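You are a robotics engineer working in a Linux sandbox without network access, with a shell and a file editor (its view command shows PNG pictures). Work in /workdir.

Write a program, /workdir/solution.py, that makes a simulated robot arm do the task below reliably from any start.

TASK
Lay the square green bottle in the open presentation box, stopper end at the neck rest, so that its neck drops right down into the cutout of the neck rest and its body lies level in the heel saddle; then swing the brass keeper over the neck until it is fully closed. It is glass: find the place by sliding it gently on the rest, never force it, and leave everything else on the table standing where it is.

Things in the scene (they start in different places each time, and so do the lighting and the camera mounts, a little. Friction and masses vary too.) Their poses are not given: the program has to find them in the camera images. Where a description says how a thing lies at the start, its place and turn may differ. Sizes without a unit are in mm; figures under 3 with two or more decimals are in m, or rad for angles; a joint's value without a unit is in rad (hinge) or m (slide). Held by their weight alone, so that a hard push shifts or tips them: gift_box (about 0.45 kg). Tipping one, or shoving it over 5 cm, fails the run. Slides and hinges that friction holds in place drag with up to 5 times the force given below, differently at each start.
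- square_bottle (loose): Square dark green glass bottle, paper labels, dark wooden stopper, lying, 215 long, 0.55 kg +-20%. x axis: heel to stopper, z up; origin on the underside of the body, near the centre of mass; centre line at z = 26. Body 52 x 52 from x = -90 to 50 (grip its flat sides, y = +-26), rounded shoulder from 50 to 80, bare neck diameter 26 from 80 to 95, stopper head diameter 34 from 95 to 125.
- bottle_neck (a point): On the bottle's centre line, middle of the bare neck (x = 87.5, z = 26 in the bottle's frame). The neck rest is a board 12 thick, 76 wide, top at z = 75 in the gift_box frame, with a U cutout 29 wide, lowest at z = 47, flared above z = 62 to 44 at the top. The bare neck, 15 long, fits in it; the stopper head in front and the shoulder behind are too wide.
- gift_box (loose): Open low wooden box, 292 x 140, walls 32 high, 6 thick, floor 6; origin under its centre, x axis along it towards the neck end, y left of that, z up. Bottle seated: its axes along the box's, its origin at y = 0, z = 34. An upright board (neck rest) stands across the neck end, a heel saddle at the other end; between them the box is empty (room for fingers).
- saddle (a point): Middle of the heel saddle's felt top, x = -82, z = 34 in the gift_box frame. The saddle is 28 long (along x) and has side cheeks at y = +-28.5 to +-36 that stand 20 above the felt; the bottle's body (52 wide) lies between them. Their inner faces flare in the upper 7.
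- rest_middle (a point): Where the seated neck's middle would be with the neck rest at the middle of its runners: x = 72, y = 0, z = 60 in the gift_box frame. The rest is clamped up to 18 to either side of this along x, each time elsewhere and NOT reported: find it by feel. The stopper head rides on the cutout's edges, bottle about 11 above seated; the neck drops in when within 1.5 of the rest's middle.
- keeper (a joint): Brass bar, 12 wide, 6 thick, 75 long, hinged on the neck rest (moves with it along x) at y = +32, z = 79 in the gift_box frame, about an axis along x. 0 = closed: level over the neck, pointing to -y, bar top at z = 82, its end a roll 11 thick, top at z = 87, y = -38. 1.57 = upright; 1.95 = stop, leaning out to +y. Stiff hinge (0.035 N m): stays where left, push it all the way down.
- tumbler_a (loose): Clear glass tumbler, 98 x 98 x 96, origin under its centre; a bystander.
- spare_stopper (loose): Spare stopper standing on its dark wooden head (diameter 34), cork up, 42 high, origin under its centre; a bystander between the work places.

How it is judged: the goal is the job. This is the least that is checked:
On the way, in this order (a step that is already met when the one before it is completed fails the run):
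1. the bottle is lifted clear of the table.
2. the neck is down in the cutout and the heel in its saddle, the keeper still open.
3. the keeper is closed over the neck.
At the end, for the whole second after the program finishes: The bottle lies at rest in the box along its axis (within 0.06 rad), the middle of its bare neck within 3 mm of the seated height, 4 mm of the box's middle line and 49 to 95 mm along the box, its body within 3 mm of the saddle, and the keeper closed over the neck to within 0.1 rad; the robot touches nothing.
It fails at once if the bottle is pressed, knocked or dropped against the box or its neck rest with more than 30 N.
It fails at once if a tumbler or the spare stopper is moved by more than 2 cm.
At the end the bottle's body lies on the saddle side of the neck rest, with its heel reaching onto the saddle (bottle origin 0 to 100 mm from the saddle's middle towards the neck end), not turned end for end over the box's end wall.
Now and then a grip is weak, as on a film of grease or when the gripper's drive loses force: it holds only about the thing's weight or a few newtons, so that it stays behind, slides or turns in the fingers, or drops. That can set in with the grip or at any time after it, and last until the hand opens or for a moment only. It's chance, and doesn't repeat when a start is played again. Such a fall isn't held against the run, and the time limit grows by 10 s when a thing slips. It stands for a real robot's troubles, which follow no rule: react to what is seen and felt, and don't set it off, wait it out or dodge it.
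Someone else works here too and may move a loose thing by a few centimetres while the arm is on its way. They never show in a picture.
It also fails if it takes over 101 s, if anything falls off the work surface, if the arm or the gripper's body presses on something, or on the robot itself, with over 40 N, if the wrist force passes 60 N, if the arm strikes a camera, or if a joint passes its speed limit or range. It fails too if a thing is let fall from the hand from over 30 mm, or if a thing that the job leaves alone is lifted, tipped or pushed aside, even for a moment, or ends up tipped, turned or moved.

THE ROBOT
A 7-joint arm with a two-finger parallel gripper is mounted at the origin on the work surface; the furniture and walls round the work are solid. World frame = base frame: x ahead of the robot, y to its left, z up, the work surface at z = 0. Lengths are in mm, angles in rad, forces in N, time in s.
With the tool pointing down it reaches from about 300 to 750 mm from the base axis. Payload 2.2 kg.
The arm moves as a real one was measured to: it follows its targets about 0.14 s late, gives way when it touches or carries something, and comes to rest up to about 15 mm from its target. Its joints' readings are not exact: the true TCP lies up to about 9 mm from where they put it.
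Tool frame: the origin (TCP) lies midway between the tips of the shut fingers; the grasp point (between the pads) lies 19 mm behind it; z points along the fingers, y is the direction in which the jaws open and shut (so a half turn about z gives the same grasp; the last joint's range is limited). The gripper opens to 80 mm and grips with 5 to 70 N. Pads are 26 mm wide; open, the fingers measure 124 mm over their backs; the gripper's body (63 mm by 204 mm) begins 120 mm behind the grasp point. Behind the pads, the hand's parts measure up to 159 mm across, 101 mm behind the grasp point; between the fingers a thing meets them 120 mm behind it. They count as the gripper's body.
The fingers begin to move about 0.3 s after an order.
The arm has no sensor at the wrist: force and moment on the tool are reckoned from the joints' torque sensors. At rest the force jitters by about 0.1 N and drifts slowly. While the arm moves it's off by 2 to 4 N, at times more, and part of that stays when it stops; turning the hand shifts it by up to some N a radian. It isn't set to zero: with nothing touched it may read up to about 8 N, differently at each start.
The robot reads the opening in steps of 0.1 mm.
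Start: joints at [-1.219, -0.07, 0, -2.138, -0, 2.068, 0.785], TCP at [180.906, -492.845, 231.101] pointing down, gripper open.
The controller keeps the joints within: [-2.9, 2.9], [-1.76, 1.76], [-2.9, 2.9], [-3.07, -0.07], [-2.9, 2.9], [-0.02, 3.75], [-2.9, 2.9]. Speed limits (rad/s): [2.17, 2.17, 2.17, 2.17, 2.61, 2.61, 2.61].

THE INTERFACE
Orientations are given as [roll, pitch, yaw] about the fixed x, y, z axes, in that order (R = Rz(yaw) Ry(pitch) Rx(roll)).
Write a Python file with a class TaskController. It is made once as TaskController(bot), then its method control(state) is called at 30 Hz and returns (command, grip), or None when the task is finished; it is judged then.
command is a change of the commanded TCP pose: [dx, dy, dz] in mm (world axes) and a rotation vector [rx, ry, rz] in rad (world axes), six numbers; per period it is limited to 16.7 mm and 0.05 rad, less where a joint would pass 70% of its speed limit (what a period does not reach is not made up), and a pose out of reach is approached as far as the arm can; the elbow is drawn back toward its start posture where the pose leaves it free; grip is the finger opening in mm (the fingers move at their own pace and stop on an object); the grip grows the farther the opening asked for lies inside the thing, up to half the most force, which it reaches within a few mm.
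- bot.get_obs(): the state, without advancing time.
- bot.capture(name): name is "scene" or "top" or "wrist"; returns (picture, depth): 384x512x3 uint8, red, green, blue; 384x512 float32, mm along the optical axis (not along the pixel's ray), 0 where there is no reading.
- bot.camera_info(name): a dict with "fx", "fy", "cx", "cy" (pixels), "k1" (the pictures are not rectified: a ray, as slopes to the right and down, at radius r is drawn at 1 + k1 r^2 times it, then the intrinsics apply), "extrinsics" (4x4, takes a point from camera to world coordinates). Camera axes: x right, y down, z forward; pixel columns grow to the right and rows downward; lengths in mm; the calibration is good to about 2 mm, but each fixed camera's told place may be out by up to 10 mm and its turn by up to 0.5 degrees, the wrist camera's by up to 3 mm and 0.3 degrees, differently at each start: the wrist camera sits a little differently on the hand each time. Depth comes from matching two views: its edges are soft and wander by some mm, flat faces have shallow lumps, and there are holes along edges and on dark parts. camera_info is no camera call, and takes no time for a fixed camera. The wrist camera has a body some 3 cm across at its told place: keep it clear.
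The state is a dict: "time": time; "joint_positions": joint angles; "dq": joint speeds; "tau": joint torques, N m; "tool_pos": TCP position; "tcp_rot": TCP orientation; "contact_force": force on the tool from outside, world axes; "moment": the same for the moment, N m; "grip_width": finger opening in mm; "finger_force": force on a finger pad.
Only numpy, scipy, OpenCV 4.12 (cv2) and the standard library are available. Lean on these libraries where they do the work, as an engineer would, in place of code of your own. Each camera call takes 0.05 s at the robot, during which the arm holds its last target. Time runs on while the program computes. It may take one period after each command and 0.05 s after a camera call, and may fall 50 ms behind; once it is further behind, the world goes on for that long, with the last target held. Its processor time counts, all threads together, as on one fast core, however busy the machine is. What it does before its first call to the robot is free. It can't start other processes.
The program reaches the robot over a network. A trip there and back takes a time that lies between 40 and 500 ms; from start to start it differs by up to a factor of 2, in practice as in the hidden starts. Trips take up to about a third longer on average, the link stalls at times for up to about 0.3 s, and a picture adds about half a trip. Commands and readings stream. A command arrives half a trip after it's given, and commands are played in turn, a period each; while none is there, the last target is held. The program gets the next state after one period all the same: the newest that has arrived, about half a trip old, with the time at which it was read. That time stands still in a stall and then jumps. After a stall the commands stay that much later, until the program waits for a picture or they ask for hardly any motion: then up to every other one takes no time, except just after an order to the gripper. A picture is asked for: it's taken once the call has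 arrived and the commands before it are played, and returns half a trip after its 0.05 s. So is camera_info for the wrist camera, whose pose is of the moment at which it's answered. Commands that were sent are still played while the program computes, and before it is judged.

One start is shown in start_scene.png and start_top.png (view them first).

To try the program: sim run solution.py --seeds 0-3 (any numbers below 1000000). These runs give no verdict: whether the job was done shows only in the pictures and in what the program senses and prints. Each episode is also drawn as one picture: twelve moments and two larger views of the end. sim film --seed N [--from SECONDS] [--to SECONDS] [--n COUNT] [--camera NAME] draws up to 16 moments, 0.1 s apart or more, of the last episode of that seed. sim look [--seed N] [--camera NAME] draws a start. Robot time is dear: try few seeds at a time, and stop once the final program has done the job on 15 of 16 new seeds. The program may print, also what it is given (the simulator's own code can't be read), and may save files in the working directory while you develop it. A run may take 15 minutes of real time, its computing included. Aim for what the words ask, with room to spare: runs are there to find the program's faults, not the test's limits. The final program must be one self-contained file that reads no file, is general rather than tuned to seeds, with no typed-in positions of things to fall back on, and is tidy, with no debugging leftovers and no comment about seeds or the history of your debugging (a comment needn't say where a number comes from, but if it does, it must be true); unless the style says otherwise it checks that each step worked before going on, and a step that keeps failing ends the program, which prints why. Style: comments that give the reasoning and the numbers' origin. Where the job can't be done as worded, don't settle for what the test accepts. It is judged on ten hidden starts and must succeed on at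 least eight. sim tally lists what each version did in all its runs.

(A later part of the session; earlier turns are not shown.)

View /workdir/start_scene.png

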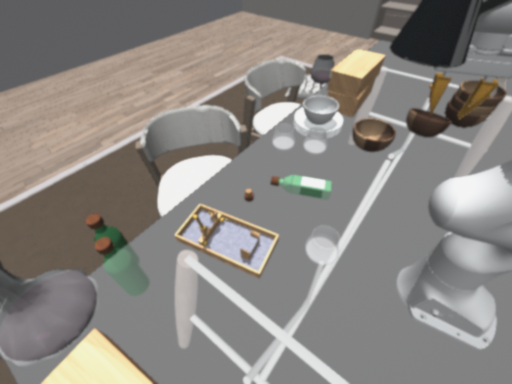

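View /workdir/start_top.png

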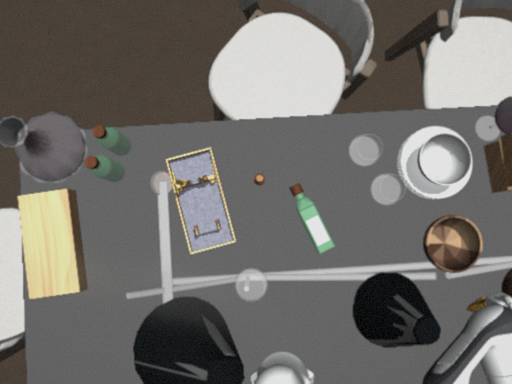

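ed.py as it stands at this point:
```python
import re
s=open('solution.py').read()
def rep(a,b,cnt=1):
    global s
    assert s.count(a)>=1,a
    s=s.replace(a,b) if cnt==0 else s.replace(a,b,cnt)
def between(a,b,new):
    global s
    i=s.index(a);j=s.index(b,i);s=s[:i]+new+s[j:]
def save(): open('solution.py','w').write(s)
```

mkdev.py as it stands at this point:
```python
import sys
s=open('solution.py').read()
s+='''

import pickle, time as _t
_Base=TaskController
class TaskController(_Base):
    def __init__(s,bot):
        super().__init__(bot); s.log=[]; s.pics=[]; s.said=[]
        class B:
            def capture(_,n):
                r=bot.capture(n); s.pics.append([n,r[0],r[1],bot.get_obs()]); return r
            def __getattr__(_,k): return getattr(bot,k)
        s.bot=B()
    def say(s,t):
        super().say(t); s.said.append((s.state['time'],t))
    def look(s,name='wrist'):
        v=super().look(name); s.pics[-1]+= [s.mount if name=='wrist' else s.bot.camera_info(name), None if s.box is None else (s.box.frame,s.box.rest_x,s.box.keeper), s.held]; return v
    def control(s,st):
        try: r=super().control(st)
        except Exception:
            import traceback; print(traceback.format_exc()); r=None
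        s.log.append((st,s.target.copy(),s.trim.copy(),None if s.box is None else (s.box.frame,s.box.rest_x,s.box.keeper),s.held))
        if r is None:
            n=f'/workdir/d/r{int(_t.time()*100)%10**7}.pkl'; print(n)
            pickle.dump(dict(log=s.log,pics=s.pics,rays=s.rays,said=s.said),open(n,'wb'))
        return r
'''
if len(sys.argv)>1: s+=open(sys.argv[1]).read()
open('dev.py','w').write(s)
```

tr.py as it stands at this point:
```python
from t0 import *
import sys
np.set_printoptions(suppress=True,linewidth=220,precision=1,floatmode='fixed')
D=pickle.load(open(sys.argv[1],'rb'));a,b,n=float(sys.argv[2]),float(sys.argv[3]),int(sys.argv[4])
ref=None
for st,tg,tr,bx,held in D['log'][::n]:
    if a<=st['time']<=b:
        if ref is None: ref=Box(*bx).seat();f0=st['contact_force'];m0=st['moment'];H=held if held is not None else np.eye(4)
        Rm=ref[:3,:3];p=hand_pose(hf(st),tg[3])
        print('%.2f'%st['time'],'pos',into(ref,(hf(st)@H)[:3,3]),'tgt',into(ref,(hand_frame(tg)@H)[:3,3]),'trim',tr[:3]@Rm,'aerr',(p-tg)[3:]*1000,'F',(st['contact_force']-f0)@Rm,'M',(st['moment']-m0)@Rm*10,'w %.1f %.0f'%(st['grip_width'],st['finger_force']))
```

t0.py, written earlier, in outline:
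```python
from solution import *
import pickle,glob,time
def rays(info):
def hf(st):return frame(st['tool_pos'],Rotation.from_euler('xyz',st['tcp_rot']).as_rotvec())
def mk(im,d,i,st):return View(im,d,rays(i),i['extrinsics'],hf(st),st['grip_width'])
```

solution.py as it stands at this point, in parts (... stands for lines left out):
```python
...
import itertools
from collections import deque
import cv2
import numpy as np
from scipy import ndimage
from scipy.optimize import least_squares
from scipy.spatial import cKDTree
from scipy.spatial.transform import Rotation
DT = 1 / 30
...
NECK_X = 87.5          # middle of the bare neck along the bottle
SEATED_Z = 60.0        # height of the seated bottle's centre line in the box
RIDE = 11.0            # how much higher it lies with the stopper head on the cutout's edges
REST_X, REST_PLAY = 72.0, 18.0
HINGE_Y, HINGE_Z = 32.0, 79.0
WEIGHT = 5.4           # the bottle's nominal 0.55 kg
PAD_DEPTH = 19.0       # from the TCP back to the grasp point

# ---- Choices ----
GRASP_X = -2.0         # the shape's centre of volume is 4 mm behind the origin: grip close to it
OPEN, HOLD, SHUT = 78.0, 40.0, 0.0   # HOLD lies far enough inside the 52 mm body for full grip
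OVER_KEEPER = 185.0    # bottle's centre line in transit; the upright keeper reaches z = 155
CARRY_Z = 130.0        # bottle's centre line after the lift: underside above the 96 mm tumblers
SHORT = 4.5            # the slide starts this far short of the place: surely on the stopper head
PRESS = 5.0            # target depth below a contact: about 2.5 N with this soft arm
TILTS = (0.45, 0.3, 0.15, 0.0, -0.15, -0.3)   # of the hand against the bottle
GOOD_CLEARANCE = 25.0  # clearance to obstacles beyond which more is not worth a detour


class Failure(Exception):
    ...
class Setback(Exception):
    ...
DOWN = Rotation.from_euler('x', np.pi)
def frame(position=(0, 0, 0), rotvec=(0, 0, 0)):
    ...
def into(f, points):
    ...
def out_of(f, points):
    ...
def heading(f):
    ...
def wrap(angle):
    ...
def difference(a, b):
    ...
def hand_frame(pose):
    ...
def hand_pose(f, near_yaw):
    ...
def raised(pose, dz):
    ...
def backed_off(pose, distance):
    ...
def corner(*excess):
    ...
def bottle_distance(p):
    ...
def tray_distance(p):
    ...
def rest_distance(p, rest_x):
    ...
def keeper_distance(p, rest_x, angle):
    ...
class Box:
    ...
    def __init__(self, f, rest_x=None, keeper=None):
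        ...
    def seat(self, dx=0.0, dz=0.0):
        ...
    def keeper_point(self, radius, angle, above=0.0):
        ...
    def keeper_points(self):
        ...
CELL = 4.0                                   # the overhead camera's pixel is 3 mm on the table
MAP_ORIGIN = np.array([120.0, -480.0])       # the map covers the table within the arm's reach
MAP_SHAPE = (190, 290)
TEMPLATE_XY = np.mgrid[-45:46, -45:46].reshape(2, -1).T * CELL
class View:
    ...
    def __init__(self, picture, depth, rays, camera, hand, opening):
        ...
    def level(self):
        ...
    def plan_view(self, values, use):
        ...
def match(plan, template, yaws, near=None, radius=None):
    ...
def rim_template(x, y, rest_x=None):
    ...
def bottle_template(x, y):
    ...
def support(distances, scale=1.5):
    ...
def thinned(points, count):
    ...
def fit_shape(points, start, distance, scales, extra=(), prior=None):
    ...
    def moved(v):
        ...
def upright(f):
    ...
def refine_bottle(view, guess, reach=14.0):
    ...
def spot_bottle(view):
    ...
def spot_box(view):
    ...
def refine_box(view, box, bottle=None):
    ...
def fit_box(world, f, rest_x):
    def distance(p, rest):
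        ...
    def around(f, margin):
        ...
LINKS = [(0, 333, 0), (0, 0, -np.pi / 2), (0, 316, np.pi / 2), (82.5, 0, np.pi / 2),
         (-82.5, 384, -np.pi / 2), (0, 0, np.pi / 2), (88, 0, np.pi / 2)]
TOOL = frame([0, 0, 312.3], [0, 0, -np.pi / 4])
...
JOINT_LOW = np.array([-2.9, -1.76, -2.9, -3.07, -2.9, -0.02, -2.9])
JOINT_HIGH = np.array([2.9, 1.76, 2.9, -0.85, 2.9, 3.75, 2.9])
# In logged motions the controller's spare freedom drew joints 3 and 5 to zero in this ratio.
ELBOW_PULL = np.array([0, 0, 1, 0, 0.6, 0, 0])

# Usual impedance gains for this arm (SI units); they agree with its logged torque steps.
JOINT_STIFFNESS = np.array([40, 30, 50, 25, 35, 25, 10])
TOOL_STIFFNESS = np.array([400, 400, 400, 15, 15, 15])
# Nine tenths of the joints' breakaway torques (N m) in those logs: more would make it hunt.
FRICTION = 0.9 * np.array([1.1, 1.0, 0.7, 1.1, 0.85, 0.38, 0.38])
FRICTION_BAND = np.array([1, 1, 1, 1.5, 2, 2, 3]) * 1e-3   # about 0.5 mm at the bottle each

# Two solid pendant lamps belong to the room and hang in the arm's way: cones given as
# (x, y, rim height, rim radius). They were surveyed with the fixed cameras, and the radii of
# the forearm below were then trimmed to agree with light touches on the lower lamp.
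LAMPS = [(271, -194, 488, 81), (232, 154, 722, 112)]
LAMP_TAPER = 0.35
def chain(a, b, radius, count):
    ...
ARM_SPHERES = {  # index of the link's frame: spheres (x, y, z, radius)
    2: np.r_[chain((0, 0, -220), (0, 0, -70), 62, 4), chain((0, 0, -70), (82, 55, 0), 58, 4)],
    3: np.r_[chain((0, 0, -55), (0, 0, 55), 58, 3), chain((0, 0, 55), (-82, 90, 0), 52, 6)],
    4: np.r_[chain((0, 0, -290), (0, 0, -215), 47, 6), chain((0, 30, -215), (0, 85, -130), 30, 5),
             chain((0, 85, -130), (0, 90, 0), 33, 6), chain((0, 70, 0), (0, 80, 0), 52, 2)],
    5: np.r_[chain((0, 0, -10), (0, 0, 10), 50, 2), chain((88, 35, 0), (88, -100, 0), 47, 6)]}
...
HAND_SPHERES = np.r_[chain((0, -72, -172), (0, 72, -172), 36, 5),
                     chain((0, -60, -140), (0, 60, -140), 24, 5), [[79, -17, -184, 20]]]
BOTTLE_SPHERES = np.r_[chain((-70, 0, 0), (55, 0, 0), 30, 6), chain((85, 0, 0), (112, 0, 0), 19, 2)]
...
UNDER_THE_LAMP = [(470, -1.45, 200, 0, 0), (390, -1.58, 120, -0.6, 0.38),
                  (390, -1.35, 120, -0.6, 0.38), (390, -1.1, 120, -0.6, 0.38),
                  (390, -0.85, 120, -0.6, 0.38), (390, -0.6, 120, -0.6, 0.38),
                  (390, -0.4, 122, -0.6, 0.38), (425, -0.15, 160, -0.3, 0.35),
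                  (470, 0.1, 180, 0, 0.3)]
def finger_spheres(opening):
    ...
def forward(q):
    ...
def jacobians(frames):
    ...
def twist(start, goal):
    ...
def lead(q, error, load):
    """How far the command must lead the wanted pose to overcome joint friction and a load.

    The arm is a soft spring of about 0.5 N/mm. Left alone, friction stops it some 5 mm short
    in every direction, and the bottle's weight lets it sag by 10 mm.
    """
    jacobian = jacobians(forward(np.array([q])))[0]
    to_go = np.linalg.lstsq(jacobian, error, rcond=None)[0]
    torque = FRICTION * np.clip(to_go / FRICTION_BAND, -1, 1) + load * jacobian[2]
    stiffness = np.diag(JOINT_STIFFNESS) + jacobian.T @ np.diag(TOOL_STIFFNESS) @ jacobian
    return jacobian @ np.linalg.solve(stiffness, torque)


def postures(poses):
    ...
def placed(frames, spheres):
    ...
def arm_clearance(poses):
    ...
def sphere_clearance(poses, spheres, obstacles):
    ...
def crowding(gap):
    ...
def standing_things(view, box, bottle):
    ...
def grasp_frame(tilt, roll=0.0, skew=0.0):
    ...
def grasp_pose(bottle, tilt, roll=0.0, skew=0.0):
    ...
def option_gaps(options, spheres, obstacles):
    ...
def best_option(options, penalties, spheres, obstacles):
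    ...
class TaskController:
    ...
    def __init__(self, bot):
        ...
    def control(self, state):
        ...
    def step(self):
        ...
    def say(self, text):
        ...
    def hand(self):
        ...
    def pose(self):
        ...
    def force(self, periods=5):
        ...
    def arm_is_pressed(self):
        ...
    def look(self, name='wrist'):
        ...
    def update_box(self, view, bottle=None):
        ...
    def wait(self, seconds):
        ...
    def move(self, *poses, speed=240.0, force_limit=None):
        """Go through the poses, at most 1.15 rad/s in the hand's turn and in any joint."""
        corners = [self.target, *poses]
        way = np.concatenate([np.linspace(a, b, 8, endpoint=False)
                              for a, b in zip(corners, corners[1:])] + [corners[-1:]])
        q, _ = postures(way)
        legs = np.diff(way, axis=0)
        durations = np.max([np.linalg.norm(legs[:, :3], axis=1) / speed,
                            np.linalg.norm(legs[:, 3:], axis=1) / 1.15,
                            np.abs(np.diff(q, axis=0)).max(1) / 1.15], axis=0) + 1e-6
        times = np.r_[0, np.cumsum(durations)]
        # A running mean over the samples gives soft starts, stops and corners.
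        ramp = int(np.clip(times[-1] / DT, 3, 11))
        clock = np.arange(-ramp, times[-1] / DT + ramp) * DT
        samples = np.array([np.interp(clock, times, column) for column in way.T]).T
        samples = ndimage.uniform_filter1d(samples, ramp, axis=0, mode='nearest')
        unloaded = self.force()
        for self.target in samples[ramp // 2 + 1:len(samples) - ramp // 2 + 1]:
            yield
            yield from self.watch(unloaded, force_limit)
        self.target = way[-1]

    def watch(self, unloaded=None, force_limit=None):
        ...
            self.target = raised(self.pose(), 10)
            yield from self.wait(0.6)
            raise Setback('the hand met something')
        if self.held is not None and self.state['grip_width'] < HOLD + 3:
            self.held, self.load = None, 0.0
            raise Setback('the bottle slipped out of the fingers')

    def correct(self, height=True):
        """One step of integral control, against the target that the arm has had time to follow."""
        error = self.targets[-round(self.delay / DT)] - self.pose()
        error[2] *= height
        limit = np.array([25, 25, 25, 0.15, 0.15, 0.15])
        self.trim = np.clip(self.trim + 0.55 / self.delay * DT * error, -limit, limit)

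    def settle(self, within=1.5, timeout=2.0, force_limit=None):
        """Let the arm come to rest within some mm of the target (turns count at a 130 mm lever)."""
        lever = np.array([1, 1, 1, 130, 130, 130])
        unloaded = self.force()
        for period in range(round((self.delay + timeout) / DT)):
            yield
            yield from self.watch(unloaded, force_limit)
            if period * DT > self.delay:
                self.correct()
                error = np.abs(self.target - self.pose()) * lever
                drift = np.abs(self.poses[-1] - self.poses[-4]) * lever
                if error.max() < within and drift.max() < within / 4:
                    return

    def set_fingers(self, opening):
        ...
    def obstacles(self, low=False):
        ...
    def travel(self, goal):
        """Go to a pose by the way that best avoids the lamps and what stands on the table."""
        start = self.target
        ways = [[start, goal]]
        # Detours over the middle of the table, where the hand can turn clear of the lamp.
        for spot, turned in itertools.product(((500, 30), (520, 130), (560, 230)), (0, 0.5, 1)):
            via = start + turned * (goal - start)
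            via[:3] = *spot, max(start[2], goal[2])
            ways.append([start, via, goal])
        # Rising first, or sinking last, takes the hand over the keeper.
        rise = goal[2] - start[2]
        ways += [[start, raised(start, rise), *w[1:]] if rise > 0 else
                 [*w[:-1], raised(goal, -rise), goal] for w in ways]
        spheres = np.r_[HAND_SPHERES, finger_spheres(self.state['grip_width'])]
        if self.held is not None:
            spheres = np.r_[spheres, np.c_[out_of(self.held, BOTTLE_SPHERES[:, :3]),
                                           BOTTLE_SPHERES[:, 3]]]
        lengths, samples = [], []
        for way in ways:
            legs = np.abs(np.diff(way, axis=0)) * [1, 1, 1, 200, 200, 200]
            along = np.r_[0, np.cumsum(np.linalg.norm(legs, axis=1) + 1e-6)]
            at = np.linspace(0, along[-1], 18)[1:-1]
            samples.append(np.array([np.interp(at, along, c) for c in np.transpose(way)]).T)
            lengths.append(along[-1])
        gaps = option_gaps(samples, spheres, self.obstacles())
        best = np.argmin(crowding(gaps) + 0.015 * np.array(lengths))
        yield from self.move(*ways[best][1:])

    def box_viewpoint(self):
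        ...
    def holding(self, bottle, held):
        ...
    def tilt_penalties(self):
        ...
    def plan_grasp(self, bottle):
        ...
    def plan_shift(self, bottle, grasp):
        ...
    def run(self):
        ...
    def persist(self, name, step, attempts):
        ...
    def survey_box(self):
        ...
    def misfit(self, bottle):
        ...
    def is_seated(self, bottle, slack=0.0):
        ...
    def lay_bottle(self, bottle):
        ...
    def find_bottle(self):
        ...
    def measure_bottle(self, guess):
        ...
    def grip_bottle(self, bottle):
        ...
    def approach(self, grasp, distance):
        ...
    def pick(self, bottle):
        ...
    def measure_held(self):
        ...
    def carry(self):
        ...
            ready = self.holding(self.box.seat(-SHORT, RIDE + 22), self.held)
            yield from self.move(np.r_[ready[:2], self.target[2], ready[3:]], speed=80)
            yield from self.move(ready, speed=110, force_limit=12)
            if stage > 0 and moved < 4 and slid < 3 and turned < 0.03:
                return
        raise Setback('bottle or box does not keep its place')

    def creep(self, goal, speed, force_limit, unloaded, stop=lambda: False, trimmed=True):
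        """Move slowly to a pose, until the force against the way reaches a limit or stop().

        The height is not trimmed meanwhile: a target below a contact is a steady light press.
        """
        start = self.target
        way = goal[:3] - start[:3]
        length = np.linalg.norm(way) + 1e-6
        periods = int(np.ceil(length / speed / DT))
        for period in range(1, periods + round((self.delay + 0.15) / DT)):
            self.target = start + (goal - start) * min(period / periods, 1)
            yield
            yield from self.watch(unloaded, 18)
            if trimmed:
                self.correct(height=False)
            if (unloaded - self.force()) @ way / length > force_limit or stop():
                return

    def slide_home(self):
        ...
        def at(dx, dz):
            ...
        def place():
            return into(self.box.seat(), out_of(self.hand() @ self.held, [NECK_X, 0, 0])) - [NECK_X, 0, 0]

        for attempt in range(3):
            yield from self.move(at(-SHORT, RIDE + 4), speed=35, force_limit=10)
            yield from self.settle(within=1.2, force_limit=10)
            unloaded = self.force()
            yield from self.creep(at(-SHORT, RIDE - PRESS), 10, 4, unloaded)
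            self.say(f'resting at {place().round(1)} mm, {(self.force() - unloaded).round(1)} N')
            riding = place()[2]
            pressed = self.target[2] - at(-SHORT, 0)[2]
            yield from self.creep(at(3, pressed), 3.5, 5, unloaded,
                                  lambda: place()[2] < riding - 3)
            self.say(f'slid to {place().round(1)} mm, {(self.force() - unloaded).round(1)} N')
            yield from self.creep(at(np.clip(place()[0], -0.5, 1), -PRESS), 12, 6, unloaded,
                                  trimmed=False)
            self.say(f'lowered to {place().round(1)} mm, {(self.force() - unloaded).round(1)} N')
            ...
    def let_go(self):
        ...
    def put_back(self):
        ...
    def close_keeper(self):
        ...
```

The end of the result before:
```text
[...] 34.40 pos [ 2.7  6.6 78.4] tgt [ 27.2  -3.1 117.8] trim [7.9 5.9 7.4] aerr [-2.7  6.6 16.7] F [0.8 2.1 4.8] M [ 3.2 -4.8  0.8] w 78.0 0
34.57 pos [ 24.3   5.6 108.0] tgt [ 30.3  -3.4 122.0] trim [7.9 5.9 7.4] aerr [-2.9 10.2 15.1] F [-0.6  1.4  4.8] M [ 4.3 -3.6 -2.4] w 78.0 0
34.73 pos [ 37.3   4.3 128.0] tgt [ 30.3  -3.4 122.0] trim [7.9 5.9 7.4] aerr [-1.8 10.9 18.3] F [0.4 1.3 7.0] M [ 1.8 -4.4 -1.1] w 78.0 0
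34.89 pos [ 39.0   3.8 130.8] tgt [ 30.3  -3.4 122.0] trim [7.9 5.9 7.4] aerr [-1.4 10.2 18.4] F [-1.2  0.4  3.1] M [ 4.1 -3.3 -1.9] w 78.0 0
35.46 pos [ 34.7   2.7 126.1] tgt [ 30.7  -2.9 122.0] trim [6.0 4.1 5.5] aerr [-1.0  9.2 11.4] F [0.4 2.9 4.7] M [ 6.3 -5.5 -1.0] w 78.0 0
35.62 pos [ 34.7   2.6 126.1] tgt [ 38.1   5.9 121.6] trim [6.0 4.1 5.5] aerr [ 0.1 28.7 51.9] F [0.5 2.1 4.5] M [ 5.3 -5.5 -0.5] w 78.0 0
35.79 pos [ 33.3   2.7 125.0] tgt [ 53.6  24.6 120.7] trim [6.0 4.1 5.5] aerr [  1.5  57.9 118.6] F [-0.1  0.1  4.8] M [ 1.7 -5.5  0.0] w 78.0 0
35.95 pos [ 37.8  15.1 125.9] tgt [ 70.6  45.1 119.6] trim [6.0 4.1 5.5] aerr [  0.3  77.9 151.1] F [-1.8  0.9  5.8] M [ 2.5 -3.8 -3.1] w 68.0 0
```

```bash
cd /workdir; cat > e3.py <<'E'
from ed import *
between("# Nine tenths of","FRICTION_BAND",'''# The joints' breakaway torques (N m) in those logs, and the share of each that is made up for.
# With more, the joints that swing the hand sideways (1, 3, 5) hunt.
FRICTION = np.array([1.1, 1.0, 0.7, 1.1, 0.85, 0.38, 0.38]) * [0.6, 0.9, 0.6, 0.9, 0.7, 0.9, 0.85]
''')
between("    def correct(","    def settle(",'''    def correct(self, along=None):
        """One step of integral control, against the target that the arm has had time to follow.

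        In contact it is confined to one direction, lest it wind up against the contact.
        """
        error = self.targets[-round(self.delay / DT)] - self.pose()
        if along is not None:
            error = np.r_[along * (error[:3] @ along), 0, 0, 0]
        limit = np.array([25, 25, 25, 0.15, 0.15, 0.15])
        self.trim = np.clip(self.trim + 0.5 / self.delay * DT * error, -limit, limit)

''')
between("    def creep(","        start = self.target\n        way = goal",'''    def creep(self, goal, speed, force_limit, unloaded, stop=lambda: False, trim_along=None):
        """Move slowly to a pose, until the force against the way reaches a limit or stop()."""
''')
rep('''            if trimmed:
                self.correct(height=False)
''','''            if trim_along is not None:
                self.correct(trim_along)
''')
rep("            unloaded = self.force()\n            yield from self.creep(at(-SHORT","            unloaded, free_trim = self.force(), self.trim\n            yield from self.creep(at(-SHORT")
rep("lambda: place()[2] < riding - 3)","lambda: place()[2] < riding - 3 and place()[0] > -2,\n                                  trim_along=self.box.frame[:3, 0])")
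rep('''            yield from self.creep(at(np.clip(place()[0], -0.5, 1), -PRESS), 12, 6, unloaded,
                                  trimmed=False)
''','''            self.trim = (self.trim + free_trim) / 2
            yield from self.creep(at(0, -PRESS), 12, 6, unloaded)
            self.trim = free_trim
''')
rep("SHORT = 4.5 ","SHORT = 6.0 ")
save()
E
python3 e3.py; python3 mkdev.py; time sim run dev.py --seeds 14,7,20,19 | tee o.txt
```

```text
seed 14: ran (64.3 s, 2.11 s of it while the program computed)
  peaks (forces smoothed over 0.04 s; joint_speed as a share of its limit): {'wrist_N': 7.34, 'joint_speed': 0.52}
  printed:
    [ 17.7 s] gripped at 50.4 mm with 35 N
    [ 17.7 s] no square grip is possible here: shifting the bottle first
    [ 30.3 s] gripped at 50.3 mm with 35 N
    [ 36.1 s] over the box: bottle slid 0.2 mm, turned 0.003 rad; box off by 1.4 mm
    [ 39.7 s] over the box: bottle slid 0.1 mm, turned 0.004 rad; box off by 1.9 mm
    [ 43.9 s] resting at [-4.3 -0.4  8.8] mm, [ 0.4 -2.2  1.1] N
    [ 47.0 s] slid to [0.4 0.6 6.1] mm, [-2.6 -1.   0.5] N
    [ 48.4 s] lowered to [ 0.  -0.2  0.3] mm, [-1.7 -1.6  4.1] N
    [ 48.5 s] misfit [[-0.3, 0.6, 0.3], [-0.3, -0.1, 0.3]]
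    [ 52.0 s] seated; neck and heel are off by [[0.1, 0.5, -0.2], [0.1, 0.8, 0.1]] mm
    [ 60.2 s] keeper pressed with [ 2.3 -0.8  5.3] N
    [ 62.8 s] done: the bottle is seated and the keeper closed
    /workdir/d/r2411466.pkl
seed 7: ran (51.58 s, 1.76 s of it while the program computed)
  peaks (forces smoothed over 0.04 s; joint_speed as a share of its limit): {'wrist_N': 7.41, 'joint_speed': 0.52}
  printed:
    [ 18.3 s] gripped at 50.4 mm with 35 N
    [ 23.9 s] over the box: bottle slid 0.1 mm, turned 0.003 rad; box off by 3.4 mm
    [ 28.1 s] over the box: bottle slid 0.2 mm, turned 0.001 rad; box off by 2.8 mm
    [ 32.0 s] resting at [-4.7 -0.1  9.1] mm, [ 0.6 -1.7  1.1] N
    [ 35.0 s] slid to [0.4 1.1 6.2] mm, [-1.  -2.4 -0.6] N
    [ 36.4 s] lowered to [0.2 0.2 1.1] mm, [ 0.3 -2.2  2. ] N
    [ 36.7 s] misfit [[-0.2, 0.9, 1.1], [-0.2, 0.5, 0.8]]
    [ 40.5 s] seated; neck and heel are off by [[0.2, 0.4, 0.3], [0.2, 1.0, 0.6]] mm
    [ 47.5 s] keeper pressed with [0.4 0.2 6.9] N
    [ 50.0 s] done: the bottle is seated and the keeper closed
    /workdir/d/r2409612.pkl
seed 20: ran (46.66 s, 1.73 s of it while the program computed)
  peaks (forces smoothed over 0.04 s; joint_speed as a share of its limit): {'wrist_N': 8.04, 'joint_speed': 0.52}; upsets: ['square_bottle was moved 26 mm at 3.9 s']
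  printed:
    [ 15.3 s] gripped at 50.3 mm with 35 N
    [ 19.6 s] over the box: bottle slid 0.3 mm, turned 0.006 rad; box off by 4.5 mm
    [ 23.0 s] over the box: bottle slid 0.4 mm, turned 0.005 rad; box off by 0.9 mm
    [ 27.1 s] resting at [-5.3  1.1  9.2] mm, [-0.4  0.5  3.1] N
    [ 29.9 s] slid to [0.2 1.2 6.2] mm, [-1.2  1.5  3.1] N
    [ 31.3 s] lowered to [-0.5  0.6 -0.1] mm, [-2.9  0.6  3.7] N
    [ 31.6 s] misfit [[-0.4, -1.1, 0.3], [-0.4, 0.5, 0.0]]
    [ 35.6 s] seated; neck and heel are off by [[0.8, -1.4, -0.0], [0.9, 0.8, 0.1]] mm
    [ 42.7 s] keeper pressed with [-0.2 -0.4  6.1] N
    [ 45.1 s] done: the bottle is seated and the keeper closed
    /workdir/d/r2409316.pkl
seed 19: ran (68.7 s, 2.15 s of it while the program computed)
  peaks (forces smoothed over 0.04 s; joint_speed as a share of its limit): {'wrist_N': 7.64, 'joint_speed': 0.52}
  printed:
    [ 19.5 s] gripped at 58.6 mm with 32 N
    [ 19.5 s] no square grip is possible here: shifting the bottle first
    [ 31.9 s] gripped at 50.3 mm with 35 N
    [ 38.6 s] over the box: bottle slid 0.3 mm, turned 0.003 rad; box off by 3.0 mm
    [ 42.8 s] over the box: bottle slid 0.7 mm, turned 0.007 rad; box off by 1.1 mm
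    [ 47.8 s] resting at [-3.7 -0.1  7.1] mm, [-1.6 -0.2  0.8] N
    [ 50.8 s] slid to [ 0.3 -0.7  6. ] mm, [-2.6 -1.   0.7] N
    [ 52.2 s] lowered to [-0.  -0.7  1.2] mm, [-4.2 -2.4  5.6] N
    [ 52.5 s] misfit [[0.3, -1.0, 2.5], [0.3, 0.8, 0.7]]
    [ 56.2 s] seated; neck and heel are off by [[0.2, -0.9, 0.0], [0.2, 1.5, 0.4]] mm
    [ 64.5 s] keeper pressed with [0.  0.6 2. ] N
    [ 67.1 s] done: the bottle is seated and the keeper closed
    /workdir/d/r2411624.pkl
seed 7 drawn, picture: /workdir/pics/film_14_7.png
seed 14 drawn, picture: /workdir/pics/film_14_14.png
seed 19 drawn, picture: /workdir/pics/film_14_19.png
seed 20 drawn, picture: /workdir/pics/film_14_20.png
4 run

real	1m42.836s
user	0m0.021s
sys	0m0.012s
```

View /workdir/pics/film_14_19.png

```bash
cd /workdir; python3 tr.py d/r2411624.pkl 44.5 53 4; python3 tr.py d/r2411624.pkl 58 65 6; cat > st.py <<'E'
from t0 import *
import sys,solution
for f in sys.argv[1:]:
    D=pickle.load(open(f,'rb'));L=D['log']
    q=np.array([l[0]['joint_positions'] for l in L]);t=np.array([l[0]['time'] for l in L])
    solution.postures=lambda p:(p,np.ones(len(p),bool))
    g=solution.arm_clearance(q)
    r=np.array([s['tau'][0]+np.cross(s['tool_pos']/1000,s['contact_force'])[2]+s['moment'][2] for s,*_ in L])
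    B=[l[3] for l in L if l[3] is not None and l[3][1] is not None]
    b0,b1=B[0],B[-1]
    print(f,'gap %.0f@%.0f pass %.0f'%(g.min(),t[g.argmin()],g[t<7].min()),'res %.1f@%.0f'%(abs(r).max(),t[abs(r).argmax()]),'q4 %.2f q6 %.2f q7 %.2f'%(q[:,3].min(),q[:,5].max(),abs(q[:,6]).max()),'box',sh(b0[0])[[0,1,5]].round(2),'moved',(sh(b1[0])-sh(b0[0]))[[0,1,5]].round(2),'rest %.1f %.1f'%(b0[1],b1[1]),'keeper',np.round(b0[2] or 9,2),np.round(b1[2] or 9,3),'trim',abs(np.array([l[2] for l in L])[:,:3]).max().round())
E
python3 st.py $(grep -o 'd/r.*pkl' o.txt)
```

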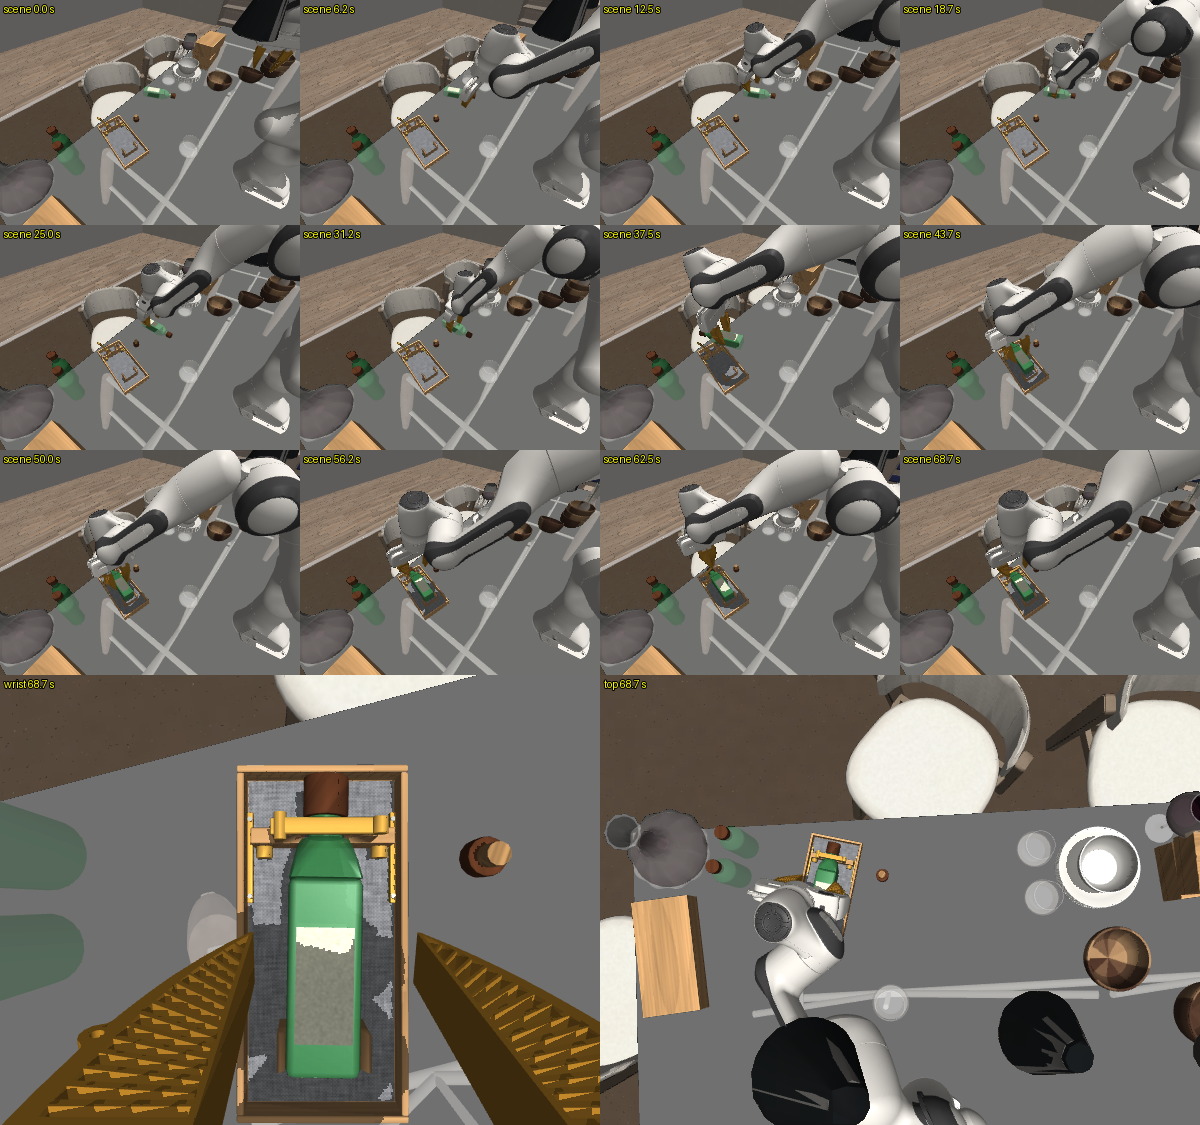

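```text
44.55 pos [-10.9  -1.1  15.5] tgt [-6.0 -0.0 15.0] trim [-1.8 -0.8  5.9] aerr [ 1.7 -4.3 -9.1] F [0.0 0.0 0.0] M [0.0 0.0 0.0] w 50.3 35
44.68 pos [-10.2  -1.3  15.9] tgt [-6.0 -0.0 15.0] trim [-0.9 -0.5  5.7] aerr [ 0.7 -3.7 -8.3] F [-0.8 -0.3  0.3] M [ 0.0 -0.4  0.6] w 50.3 35
44.80 pos [-9.6 -1.7 16.1] tgt [-6.0 -0.0 15.0] trim [-0.1 -0.2  5.5] aerr [-0.3 -3.5 -8.0] F [-0.5  1.1 -0.3] M [-0.8 -0.8 -0.6] w 50.3 35
44.95 pos [-9.3 -1.5 16.2] tgt [-6.0 -0.0 15.0] trim [0.7 0.1 5.3] aerr [-0.2 -3.2 -7.2] F [0.0 0.6 0.6] M [-0.3  0.3 -0.5] w 50.3 35
45.07 pos [-9.0 -1.2 16.4] tgt [-6.0 -0.0 15.0] trim [1.3 0.4 5.0] aerr [ 1.6 -3.3 -5.4] F [-0.7 -0.1  0.4] M [-0.1 -0.1  0.3] w 50.3 35
45.22 pos [-8.6 -0.6 16.3] tgt [-6.0 -0.0 15.0] trim [1.9 0.6 4.7] aerr [ 2.4 -2.3 -3.6] F [-0.2  0.4 -0.8] M [-0.7 -0.6 -0.2] w 50.3 35
45.35 pos [-7.7 -0.8 16.0] tgt [-6.0 -0.0 15.0] trim [2.4 0.7 4.5] aerr [ 1.3 -1.7 -2.5] F [-0.7  2.1  0.2] M [-0.6  0.0 -1.1] w 50.3 35
45.48 pos [-6.5 -1.6 15.6] tgt [-6.0 -0.0 15.0] trim [2.6 1.0 4.3] aerr [-1.0 -1.3 -1.9] F [-0.5 -0.1 -1.2] M [-0.9 -1.1  0.2] w 50.3 35
45.61 pos [-6.0 -1.5 15.2] tgt [-6.0 -0.0 15.0] trim [2.6 1.3 4.2] aerr [-1.4 -0.8 -1.3] F [ 0.2  0.3 -1.3] M [-1.3 -1.0 -0.3] w 50.3 35
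45.75 pos [-6.8  0.4 15.1] tgt [-6.0 -0.0 15.0] trim [2.7 1.4 4.2] aerr [ 1.1  0.8 -1.4] F [ 0.1 -0.4 -0.0] M [-0.1  0.1  0.2] w 50.3 35
45.87 pos [-7.4  1.7 15.1] tgt [-6.0 -0.0 15.0] trim [2.9 1.2 4.2] aerr [ 3.1  1.8 -1.7] F [ 0.2  0.3 -0.5] M [-1.1  0.1 -0.1] w 50.3 35
46.02 pos [-7.3  1.7 15.2] tgt [-6.0 -0.0 15.0] trim [3.2 0.8 4.2] aerr [ 4.0  1.3 -1.1] F [-0.2 -0.4 -0.1] M [-0.5  0.4  0.4] w 50.3 35
46.15 pos [-6.7  1.5 15.2] tgt [-6.0 -0.0 15.0] trim [3.4 0.5 4.1] aerr [ 3.2  2.0 -0.1] F [-0.3  0.4 -0.3] M [-0.6  0.1 -0.2] w 50.3 35
46.28 pos [-5.7  0.7 15.3] tgt [-6.0 -0.0 15.0] trim [3.4 0.2 4.1] aerr [1.2 2.5 0.7] F [ 0.4  1.5 -1.4] M [-1.5 -0.7 -1.2] w 50.3 35
46.41 pos [-5.4  0.3 15.3] tgt [-6.0 -0.0 14.7] trim [3.3 0.2 4.0] aerr [0.3 2.5 0.8] F [ 0.3  2.2 -1.1] M [-1.4 -0.4 -1.5] w 50.3 35
46.55 pos [-5.1 -0.2 15.2] tgt [-6.0 -0.0 13.4] trim [3.3 0.2 4.0] aerr [2.2 0.3 2.3] F [-0.4  1.9 -1.4] M [-1.7 -0.9 -1.2] w 50.3 35
46.68 pos [-5.2 -0.1 15.2] tgt [-6.0 -0.0 12.1] trim [3.3 0.2 4.0] aerr [ 2.8 -0.5  2.8] F [-0.9  3.6 -0.7] M [-1.4 -0.4 -2.0] w 50.3 35
46.80 pos [-4.8  0.0 14.8] tgt [-6.0 -0.0 10.8] trim [3.3 0.2 4.0] aerr [2.5 0.2 4.0] F [ 0.1  3.2 -2.3] M [-1.7 -0.8 -2.2] w 50.3 35
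46.93 pos [-3.4 -0.5 13.5] tgt [-6.0 -0.0  9.5] trim [3.3 0.2 4.0] aerr [0.3 1.4 6.2] F [-1.3  1.6 -1.6] M [-1.3 -1.3 -0.6] w 50.3 35
47.07 pos [-2.9 -1.5 11.6] tgt [-6.0 -0.0  8.2] trim [3.3 0.2 4.0] aerr [-1.6  1.7  7.0] F [-1.5  0.1 -1.3] M [-1.4 -1.2  0.3] w 50.3 35
47.22 pos [-3.9 -1.2 10.1] tgt [-6.0 -0.0  7.0] trim [3.3 0.2 4.0] aerr [-0.7  1.2  5.5] F [-0.8 -0.2 -1.6] M [-2.2 -6.3  0.6] w 50.3 35
47.35 pos [-3.7 -1.0  9.8] tgt [-6.0 -0.0  6.0] trim [3.3 0.2 4.0] aerr [-0.7  1.3  5.5] F [-1.5  0.3 -1.1] M [-1.2 -1.9  0.4] w 50.3 35
47.48 pos [-3.9 -0.4  8.7] tgt [-6.0 -0.0  6.0] trim [3.3 0.2 4.0] aerr [0.0 1.0 4.3] F [-0.6  0.8 -0.1] M [-0.8 -3.3  0.1] w 50.3 35
47.62 pos [-3.7 -0.2  7.3] tgt [-6.0 -0.0  6.0] trim [3.3 0.2 4.0] aerr [-0.0  1.1  4.6] F [-1.7  0.7 -0.1] M [-0.8 -1.1  0.3] w 50.3 35
47.75 pos [-3.7 -0.1  6.6] tgt [-6.0 -0.0  6.0] trim [3.3 0.2 4.0] aerr [0.0 1.5 5.2] F [-0.8  1.6 -0.3] M [-0.7 -1.9 -0.4] w 50.3 35
47.87 pos [-3.7 -0.1  6.6] tgt [-5.5 -0.0  6.0] trim [3.0 0.2 4.0] aerr [0.0 1.5 5.2] F [-0.7  1.4  0.2] M [-0.8 -1.4 -0.5] w 50.3 35
48.02 pos [-3.7 -0.1  6.6] tgt [-5.1 -0.0  6.0] trim [2.5 0.2 4.0] aerr [0.0 1.5 5.2] F [-0.4  1.2  0.4] M [-0.8 -1.3 -0.5] w 50.3 35
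48.15 pos [-3.7 -0.1  6.6] tgt [-4.6 -0.0  6.0] trim [2.0 0.2 4.0] aerr [0.0 1.5 5.2] F [-0.9  0.9  0.3] M [-0.8 -0.7 -0.2] w 50.3 35
48.27 pos [-3.6 -0.1  6.4] tgt [-4.2 -0.0  6.0] trim [1.6 0.2 4.0] aerr [-0.1  1.4  4.9] F [-0.9  0.8 -0.2] M [-0.6 -0.0 -0.2] w 50.3 35
48.42 pos [-3.4 -0.5  5.9] tgt [-3.7 -0.0  6.0] trim [1.3 0.2 4.0] aerr [-0.7  0.9  4.3] F [-0.3  0.9 -1.5] M [-1.1 -0.8 -0.5] w 50.3 35
48.55 pos [-3.1 -0.9  5.7] tgt [-3.2 -0.0  6.0] trim [1.0 0.2 4.0] aerr [-1.6  0.7  4.0] F [-1.3  0.4 -1.4] M [-1.0 -1.0  0.2] w 50.3 35
48.67 pos [-2.9 -1.1  5.7] tgt [-2.8 -0.0  6.0] trim [0.8 0.2 4.0] aerr [-2.0  0.8  4.0] F [-0.8  0.5 -0.9] M [-1.0 -0.6 -0.1] w 50.3 35
48.82 pos [-3.0 -0.7  5.9] tgt [-2.3  0.0  6.0] trim [0.6 0.2 4.0] aerr [-1.5  1.1  3.9] F [ 0.0  1.0 -1.0] M [-1.0 -0.4 -0.7] w 50.3 35
48.95 pos [-3.0 -0.3  5.9] tgt [-1.8 -0.0  6.0] trim [0.6 0.2 4.0] aerr [-1.1  1.4  3.8] F [-0.0  0.9 -1.6] M [-0.9 -0.7 -0.5] w 50.3 35
49.08 pos [-2.7 -0.4  6.0] tgt [-1.4 -0.0  6.0] trim [0.6 0.2 4.0] aerr [-1.5  1.3  3.7] F [ 0.6  1.1 -1.4] M [-1.1 -0.5 -0.9] w 50.3 35
49.22 pos [-2.0 -0.9  6.0] tgt [-0.9 -0.0  6.0] trim [0.6 0.2 4.0] aerr [-2.8  1.3  3.6] F [ 0.5  1.4 -0.8] M [-1.2 -0.2 -1.2] w 50.3 35
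49.35 pos [-1.4 -1.2  6.0] tgt [-0.5 -0.0  6.0] trim [0.6 0.2 4.0] aerr [-3.6  1.3  3.5] F [-0.1  1.6 -0.3] M [-1.1  0.1 -0.9] w 50.3 35
49.48 pos [-1.1 -0.9  6.0] tgt [-0.0 -0.0  6.0] trim [0.5 0.2 4.0] aerr [-3.5  1.4  3.5] F [-0.6  1.4 -0.4] M [-1.1 -0.2 -0.7] w 50.3 35
49.61 pos [-1.0 -0.3  6.0] tgt [ 0.5 -0.0  6.0] trim [0.6 0.2 4.0] aerr [-3.0  1.8  3.4] F [-1.5  1.6 -0.8] M [-0.9 -0.6 -0.6] w 50.3 35
49.75 pos [-1.0 -0.3  6.0] tgt [ 0.9 -0.0  6.0] trim [0.7 0.2 4.0] aerr [-3.0  1.5  2.7] F [-1.3  0.8 -1.2] M [-1.5 -0.6  0.0] w 50.3 35
49.88 pos [-0.5 -0.3  6.0] tgt [ 1.4 -0.0  6.0] trim [0.8 0.2 4.0] aerr [-3.5  1.5  2.7] F [ 0.1  0.8 -1.0] M [-1.2 -0.2 -0.6] w 50.3 35
50.02 pos [ 0.0 -0.4  6.0] tgt [ 1.8 -0.0  6.0] trim [0.9 0.2 4.0] aerr [-4.0  1.4  2.4] F [-0.3  0.7 -0.2] M [-0.4  1.3 -0.4] w 50.3 35
50.14 pos [ 0.0 -0.4  6.0] tgt [ 2.3 -0.0  6.0] trim [1.1 0.2 4.0] aerr [-3.9  0.9  1.5] F [-0.2  0.4 -0.1] M [-1.0  1.6 -0.4] w 50.3 35
50.28 pos [ 0.1 -0.4  6.1] tgt [2.8 0.0 6.0] trim [1.4 0.2 4.0] aerr [-3.9  0.4  0.6] F [-0.5  0.6  0.3] M [-1.0  2.3 -0.6] w 50.3 35
50.42 pos [ 0.1 -0.4  6.1] tgt [ 3.0 -0.0  6.0] trim [1.8 0.2 4.0] aerr [-3.9 -0.1 -0.3] F [-0.5  0.2  0.2] M [-1.0  3.0 -0.4] w 50.3 35
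50.55 pos [ 0.2 -0.4  6.2] tgt [ 3.0 -0.0  6.0] trim [2.2 0.2 4.0] aerr [-3.9 -0.7 -1.4] F [-1.1  0.4 -0.1] M [-1.1  3.3 -0.4] w 50.3 35
50.67 pos [ 0.2 -0.4  6.2] tgt [ 3.0 -0.0  6.0] trim [2.7 0.2 4.0] aerr [-3.8 -1.2 -2.4] F [-1.7  0.6 -0.6] M [-1.5  3.4 -0.4] w 50.3 35
50.80 pos [ 0.3 -0.4  6.2] tgt [ 2.9 -0.0  5.6] trim [3.3 0.2 4.0] aerr [-3.8 -1.6 -3.1] F [-2.0  0.4 -0.3] M [-1.4  4.3 -0.3] w 50.3 35
50.94 pos [ 0.3 -0.4  6.1] tgt [ 2.5 -0.0  4.1] trim [3.3 0.2 4.0] aerr [-3.8 -1.7 -3.2] F [-1.8  0.0 -0.1] M [-1.1  4.6 -0.1] w 50.3 35
51.08 pos [ 0.2 -0.4  6.0] tgt [ 2.1 -0.0  2.6] trim [3.3 0.2 4.0] aerr [-3.9 -1.9 -3.4] F [-1.7  0.6 -0.2] M [-0.8  3.5 -0.3] w 50.3 35
51.22 pos [ 0.1 -0.6  5.3] tgt [ 1.7 -0.0  1.1] trim [3.3 0.2 4.0] aerr [-4.0 -2.3 -4.0] F [-1.1  1.1  0.2] M [-0.4  3.2 -0.7] w 50.3 35
51.35 pos [ 0.0 -0.6  4.1] tgt [ 1.2  0.0 -0.4] trim [3.3 0.2 4.0] aerr [-4.1 -2.6 -4.4] F [-1.1  1.2 -1.1] M [-1.2  2.7 -0.9] w 50.3 35
51.48 pos [ 0.0 -0.4  2.6] tgt [ 0.8 -0.0 -2.0] trim [3.3 0.2 4.0] aerr [-4.0 -2.4 -4.2] F [-3.0 -0.2  0.4] M [-2.1  4.6 -0.1] w 50.3 35
51.62 pos [-0.0 -0.3  1.6] tgt [ 0.4  0.0 -3.5] trim [3.3 0.2 4.0] aerr [-4.1 -1.7 -3.0] F [-2.6 -1.4  3.2] M [-4.1  7.7  1.1] w 50.3 35
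51.75 pos [-0.0 -0.3  1.6] tgt [-0.0 -0.0 -5.0] trim [3.3 0.2 4.0] aerr [-4.1 -1.7 -2.9] F [-2.5 -1.4  3.4] M [-4.5  7.8  1.1] w 50.3 35
51.77 pos [-0.0 -0.3  1.6] tgt [-0.0 -0.0 -5.0] trim [3.3 0.2 4.0] aerr [-4.1 -1.7 -2.9] F [-2.6 -1.5  3.6] M [-4.5  7.9  1.1] w 50.3 35
52.01 pos [-0.0 -0.3  1.5] tgt [-0.0 -0.0 -5.0] trim [3.3 0.2 4.0] aerr [-4.1 -1.5 -2.7] F [-2.8 -1.2  4.4] M [-6.1  8.4  1.0] w 50.3 35
52.13 pos [-0.0 -0.3  1.5] tgt [-0.0 -0.0 -5.0] trim [3.3 0.2 4.0] aerr [-4.1 -1.5 -2.7] F [-3.1 -1.3  4.7] M [-6.2  8.4  1.1] w 50.3 35
52.65 pos [-0.0 -0.3  1.5] tgt [-0.0 -0.3  1.5] trim [3.3 0.2 4.0] aerr [-0.0  0.0 -0.0] F [-3.0 -1.3  4.7] M [-6.3  8.5  1.1] w 50.3 35
52.79 pos [-0.0 -0.3  1.5] tgt [-0.0 -0.3  1.5] trim [3.3 0.2 4.0] aerr [ 0.0 -0.0 -0.0] F [-3.0 -1.3  4.7] M [-6.3  8.5  1.1] w 50.3 35
52.92 pos [-0.0 -0.3  1.5] tgt [-0.0 -0.3  1.5] trim [3.3 0.2 4.0] aerr [-0.0 -0.0 -0.0] F [-2.9 -1.3  4.7] M [-6.2  8.3  1.1] w 50.3 35
58.02 pos [ 93.1  74.4 102.6] tgt [87.8 79.0 83.4] trim [ 2.2 -0.6  3.8] aerr [-4.5 -9.8  7.7] F [0.0 0.0 0.0] M [0.0 0.0 0.0] w 0.5 0
58.22 pos [93.7 75.8 94.9] tgt [87.6 78.9 68.5] trim [ 2.2 -0.6  3.8] aerr [-3.6 -5.3 12.1] F [-0.2 -0.3 -1.4] M [-0.3 -1.8  0.5] w 0.5 0
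58.42 pos [92.7 75.7 76.1] tgt [87.5 78.9 64.4] trim [ 2.2 -0.6  3.8] aerr [-2.7 -5.2 11.3] F [-0.3 -0.2  0.3] M [0.4 0.1 0.3] w 0.5 0
58.62 pos [91.9 75.4 62.8] tgt [87.5 78.9 64.4] trim [ 2.2 -0.6  3.8] aerr [-2.5 -6.6  9.1] F [ 0.2  2.1 -1.8] M [-0.6 -1.0 -1.4] w 0.5 0
58.83 pos [92.0 75.6 62.0] tgt [87.5 78.9 64.4] trim [ 1.9 -0.4  3.9] aerr [-2.6 -5.7  9.6] F [ 1.1  0.7 -0.9] M [-0.1 -0.5 -0.7] w 0.5 0
59.02 pos [92.1 75.7 62.3] tgt [87.5 78.9 64.4] trim [0.5 0.6 4.6] aerr [-2.6 -5.4  9.9] F [ 1.3  0.2 -0.3] M [ 0.1 -0.2 -0.4] w 0.5 0
59.23 pos [91.9 76.1 62.5] tgt [87.5 78.9 64.4] trim [-0.8  1.5  5.2] aerr [-3.4 -3.9  9.0] F [ 0.9  1.1 -0.3] M [-0.1 -0.2 -0.8] w 0.5 0
59.42 pos [91.3 77.1 63.0] tgt [87.5 78.9 64.4] trim [-2.1  2.2  5.7] aerr [-3.2 -1.7  8.3] F [ 0.7  0.8 -1.1] M [-0.5 -1.0 -0.6] w 0.5 0
59.62 pos [89.9 78.4 63.6] tgt [87.5 78.9 64.4] trim [-3.1  2.5  6.1] aerr [-1.5 -0.5  6.4] F [-0.6 -0.1  0.1] M [ 0.2 -0.5  0.5] w 0.5 0
59.83 pos [88.7 79.0 64.0] tgt [87.5 77.6 64.9] trim [-3.3  2.6  6.1] aerr [-2.6  1.4  2.8] F [-1.1  0.3 -0.6] M [-0.3 -1.2  0.3] w 0.5 0
60.02 pos [88.5 79.1 64.6] tgt [87.5 71.8 66.8] trim [-3.3  2.6  6.1] aerr [-1.6  2.0  2.3] F [-0.4  1.0 -1.4] M [-0.6 -1.5 -0.4] w 0.5 0
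60.21 pos [88.6 78.8 66.0] tgt [87.5 63.3 69.7] trim [-3.3  2.6  6.1] aerr [1.8 2.7 3.2] F [-0.5  1.3 -1.1] M [-0.2 -1.2 -0.5] w 0.5 0
60.42 pos [89.7 71.5 68.3] tgt [87.5 54.8 72.7] trim [-3.3  2.6  6.1] aerr [1.7 2.2 2.2] F [-1.0  2.1 -1.9] M [ 0.8 -1.6 -0.6] w 0.5 0
60.62 pos [90.3 63.8 71.7] tgt [87.5 46.3 75.5] trim [-3.3  2.6  6.1] aerr [0.6 6.3 0.5] F [ 0.3  2.8 -1.7] M [ 1.4 -1.0 -1.5] w 0.5 0
60.82 pos [90.2 56.8 75.0] tgt [87.5 37.4 77.0] trim [-3.3  2.6  6.1] aerr [2.3 5.4 3.0] F [-0.8  1.4 -0.2] M [ 1.9 -1.1  0.0] w 0.5 0
61.02 pos [89.7 49.2 77.4] tgt [87.5 28.5 77.1] trim [-3.3  2.6  6.1] aerr [3.6 3.6 4.9] F [ 0.3  1.4 -1.8] M [ 1.8 -1.7 -0.3] w 0.5 0
61.23 pos [90.1 38.0 78.1] tgt [87.5 19.7 75.6] trim [-3.3  2.6  6.1] aerr [1.4 5.0 0.9] F [-0.2  1.9 -1.7] M [ 1.1 -0.6 -0.9] w 0.5 0
61.41 pos [90.3 29.1 77.7] tgt [87.5 11.4 72.3] trim [-3.3  2.6  6.1] aerr [ 1.1  5.4 -0.1] F [-2.3  1.4 -2.0] M [ 0.7 -1.9  0.0] w 0.5 0
61.62 pos [89.6 24.9 77.0] tgt [87.5  3.9 67.5] trim [-3.3  2.6  6.1] aerr [2.1 5.3 2.2] F [-0.3  2.9 -0.2] M [ 1.3 -2.1 -1.2] w 0.5 0
61.83 pos [89.8 18.7 74.8] tgt [87.5 -2.7 61.4] trim [-3.3  2.6  6.1] aerr [3.3 4.1 4.5] F [-0.6  1.1  0.1] M [ 1.1 -1.1 -0.1] w 0.5 0
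62.02 pos [89.9 10.1 70.7] tgt [87.5 -8.2 54.4] trim [-3.3  2.6  6.1] aerr [2.8 2.9 3.5] F [ 0.5  1.6 -1.8] M [ 0.2 -1.4 -0.9] w 0.5 0
62.21 pos [90.2  1.6 64.6] tgt [ 87.5 -12.7  46.6] trim [-3.3  2.6  6.1] aerr [1.2 3.9 1.0] F [-1.9  0.2 -1.3] M [ 0.2 -1.9  0.7] w 0.5 0
62.42 pos [90.3 -5.1 56.8] tgt [ 87.5 -16.2  38.4] trim [-3.3  2.6  6.1] aerr [0.8 4.3 0.8] F [ 0.8 -0.7 -0.7] M [-0.0 -1.5  0.3] w 0.5 0
62.60 pos [89.7 -8.1 50.6] tgt [ 87.5 -18.3  32.1] trim [-3.3  2.6  6.1] aerr [1.8 4.2 2.2] F [-0.8  1.5 -0.2] M [-0.4 -1.9 -0.5] w 0.5 0
62.83 pos [ 88.5 -11.6  42.4] tgt [ 87.5 -18.9  30.5] trim [-3.3  2.6  6.1] aerr [2.9 3.3 3.8] F [-0.1  1.2  0.7] M [-0.1 -1.9 -0.4] w 0.5 0
63.02 pos [ 86.9 -15.2  36.3] tgt [ 87.5 -19.0  27.6] trim [-3.3  2.6  6.1] aerr [2.7 1.7 1.5] F [-2.0 -0.4 -0.1] M [ 1.3 -2.2  1.5] w 0.5 0
63.21 pos [ 86.3 -17.2  33.8] tgt [ 87.5 -19.2  24.7] trim [-3.3  2.6  6.1] aerr [ 1.9  0.7 -0.2] F [-1.2  3.2 -0.5] M [ 0.4 -1.7 -1.4] w 0.5 0
63.42 pos [ 86.0 -17.7  32.1] tgt [ 87.5 -19.4  21.7] trim [-3.3  2.6  6.1] aerr [1.7 0.8 0.1] F [0.5 2.5 0.7] M [ 0.2 -1.1 -1.5] w 0.5 0
63.62 pos [ 85.8 -18.0  29.4] tgt [ 87.5 -19.6  18.8] trim [-3.3  2.6  6.1] aerr [1.5 0.7 0.1] F [-0.1  1.6  0.8] M [-0.5 -1.5 -0.9] w 0.5 0
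63.83 pos [ 85.8 -18.5  26.4] tgt [ 87.5 -19.8  15.9] trim [-3.3  2.6  6.1] aerr [ 0.8  0.4 -0.3] F [-0.9  0.6  1.0] M [-0.4 -1.3 -0.1] w 0.5 0
64.03 pos [ 85.8 -18.8  23.4] tgt [ 87.5 -20.0  13.0] trim [-3.3  2.6  6.1] aerr [ 0.4  0.2 -0.5] F [-0.4 -0.2 -0.1] M [-0.3 -1.8  0.5] w 0.5 0
64.22 pos [ 85.9 -18.9  21.5] tgt [ 87.5 -20.0  13.0] trim [-3.3  2.6  6.1] aerr [ 0.3  0.3 -0.3] F [-0.8  0.8  1.3] M [-1.3 -0.8 -0.4] w 0.5 1
64.40 pos [ 85.9 -18.9  21.4] tgt [ 87.5 -20.0  13.0] trim [-3.3  2.6  6.1] aerr [ 0.3  0.3 -0.3] F [-0.9  1.2  1.6] M [-1.1 -0.8 -0.5] w 0.5 1
64.62 pos [ 85.9 -18.9  21.3] tgt [ 87.6 -20.0  16.6] trim [-3.3  2.6  6.1] aerr [ 0.2  0.2 -0.4] F [-0.7  1.2  1.6] M [-1.2 -1.0 -0.6] w 0.5 1
64.83 pos [ 86.0 -18.8  21.4] tgt [ 87.8 -19.9  33.0] trim [-3.3  2.6  6.1] aerr [ 0.3  0.4 -0.1] F [-0.3  0.6  1.2] M [-1.6  0.1 -0.6] w 0.5 1
d/r2411466.pkl gap -3@16 pass 20 res 3.9@30 q4 -2.92 q6 2.94 q7 2.47 box [601.12 164.75   0.18] moved [-0.65 -0.09  0.  ] rest 74.0 74.3 keeper 1.85 -0.01 trim 6.0
d/r2409612.pkl gap 17@7 pass 17 res 3.7@49 q4 -2.92 q6 2.67 q7 1.89 box [511.79 370.19  -0.13] moved [-2.65 -1.42  0.  ] rest 71.2 70.7 keeper 1.72 0.005 trim 5.0
d/r2409316.pkl gap 14@36 pass 21 res 2.8@1 q4 -2.92 q6 2.67 q7 1.81 box [536.83 133.32   0.01] moved [-1.39 -1.76  0.  ] rest 69.5 69.4 keeper 1.82 -0.01 trim 6.0
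d/r2411624.pkl gap 5@18 pass 17 res 3.0@55 q4 -2.92 q6 2.76 q7 2.66 box [582.99 249.9   -0.22] moved [-2.12 -0.64  0.  ] rest 86.8 86.6 keeper 1.89 0.005 trim 7.0
```

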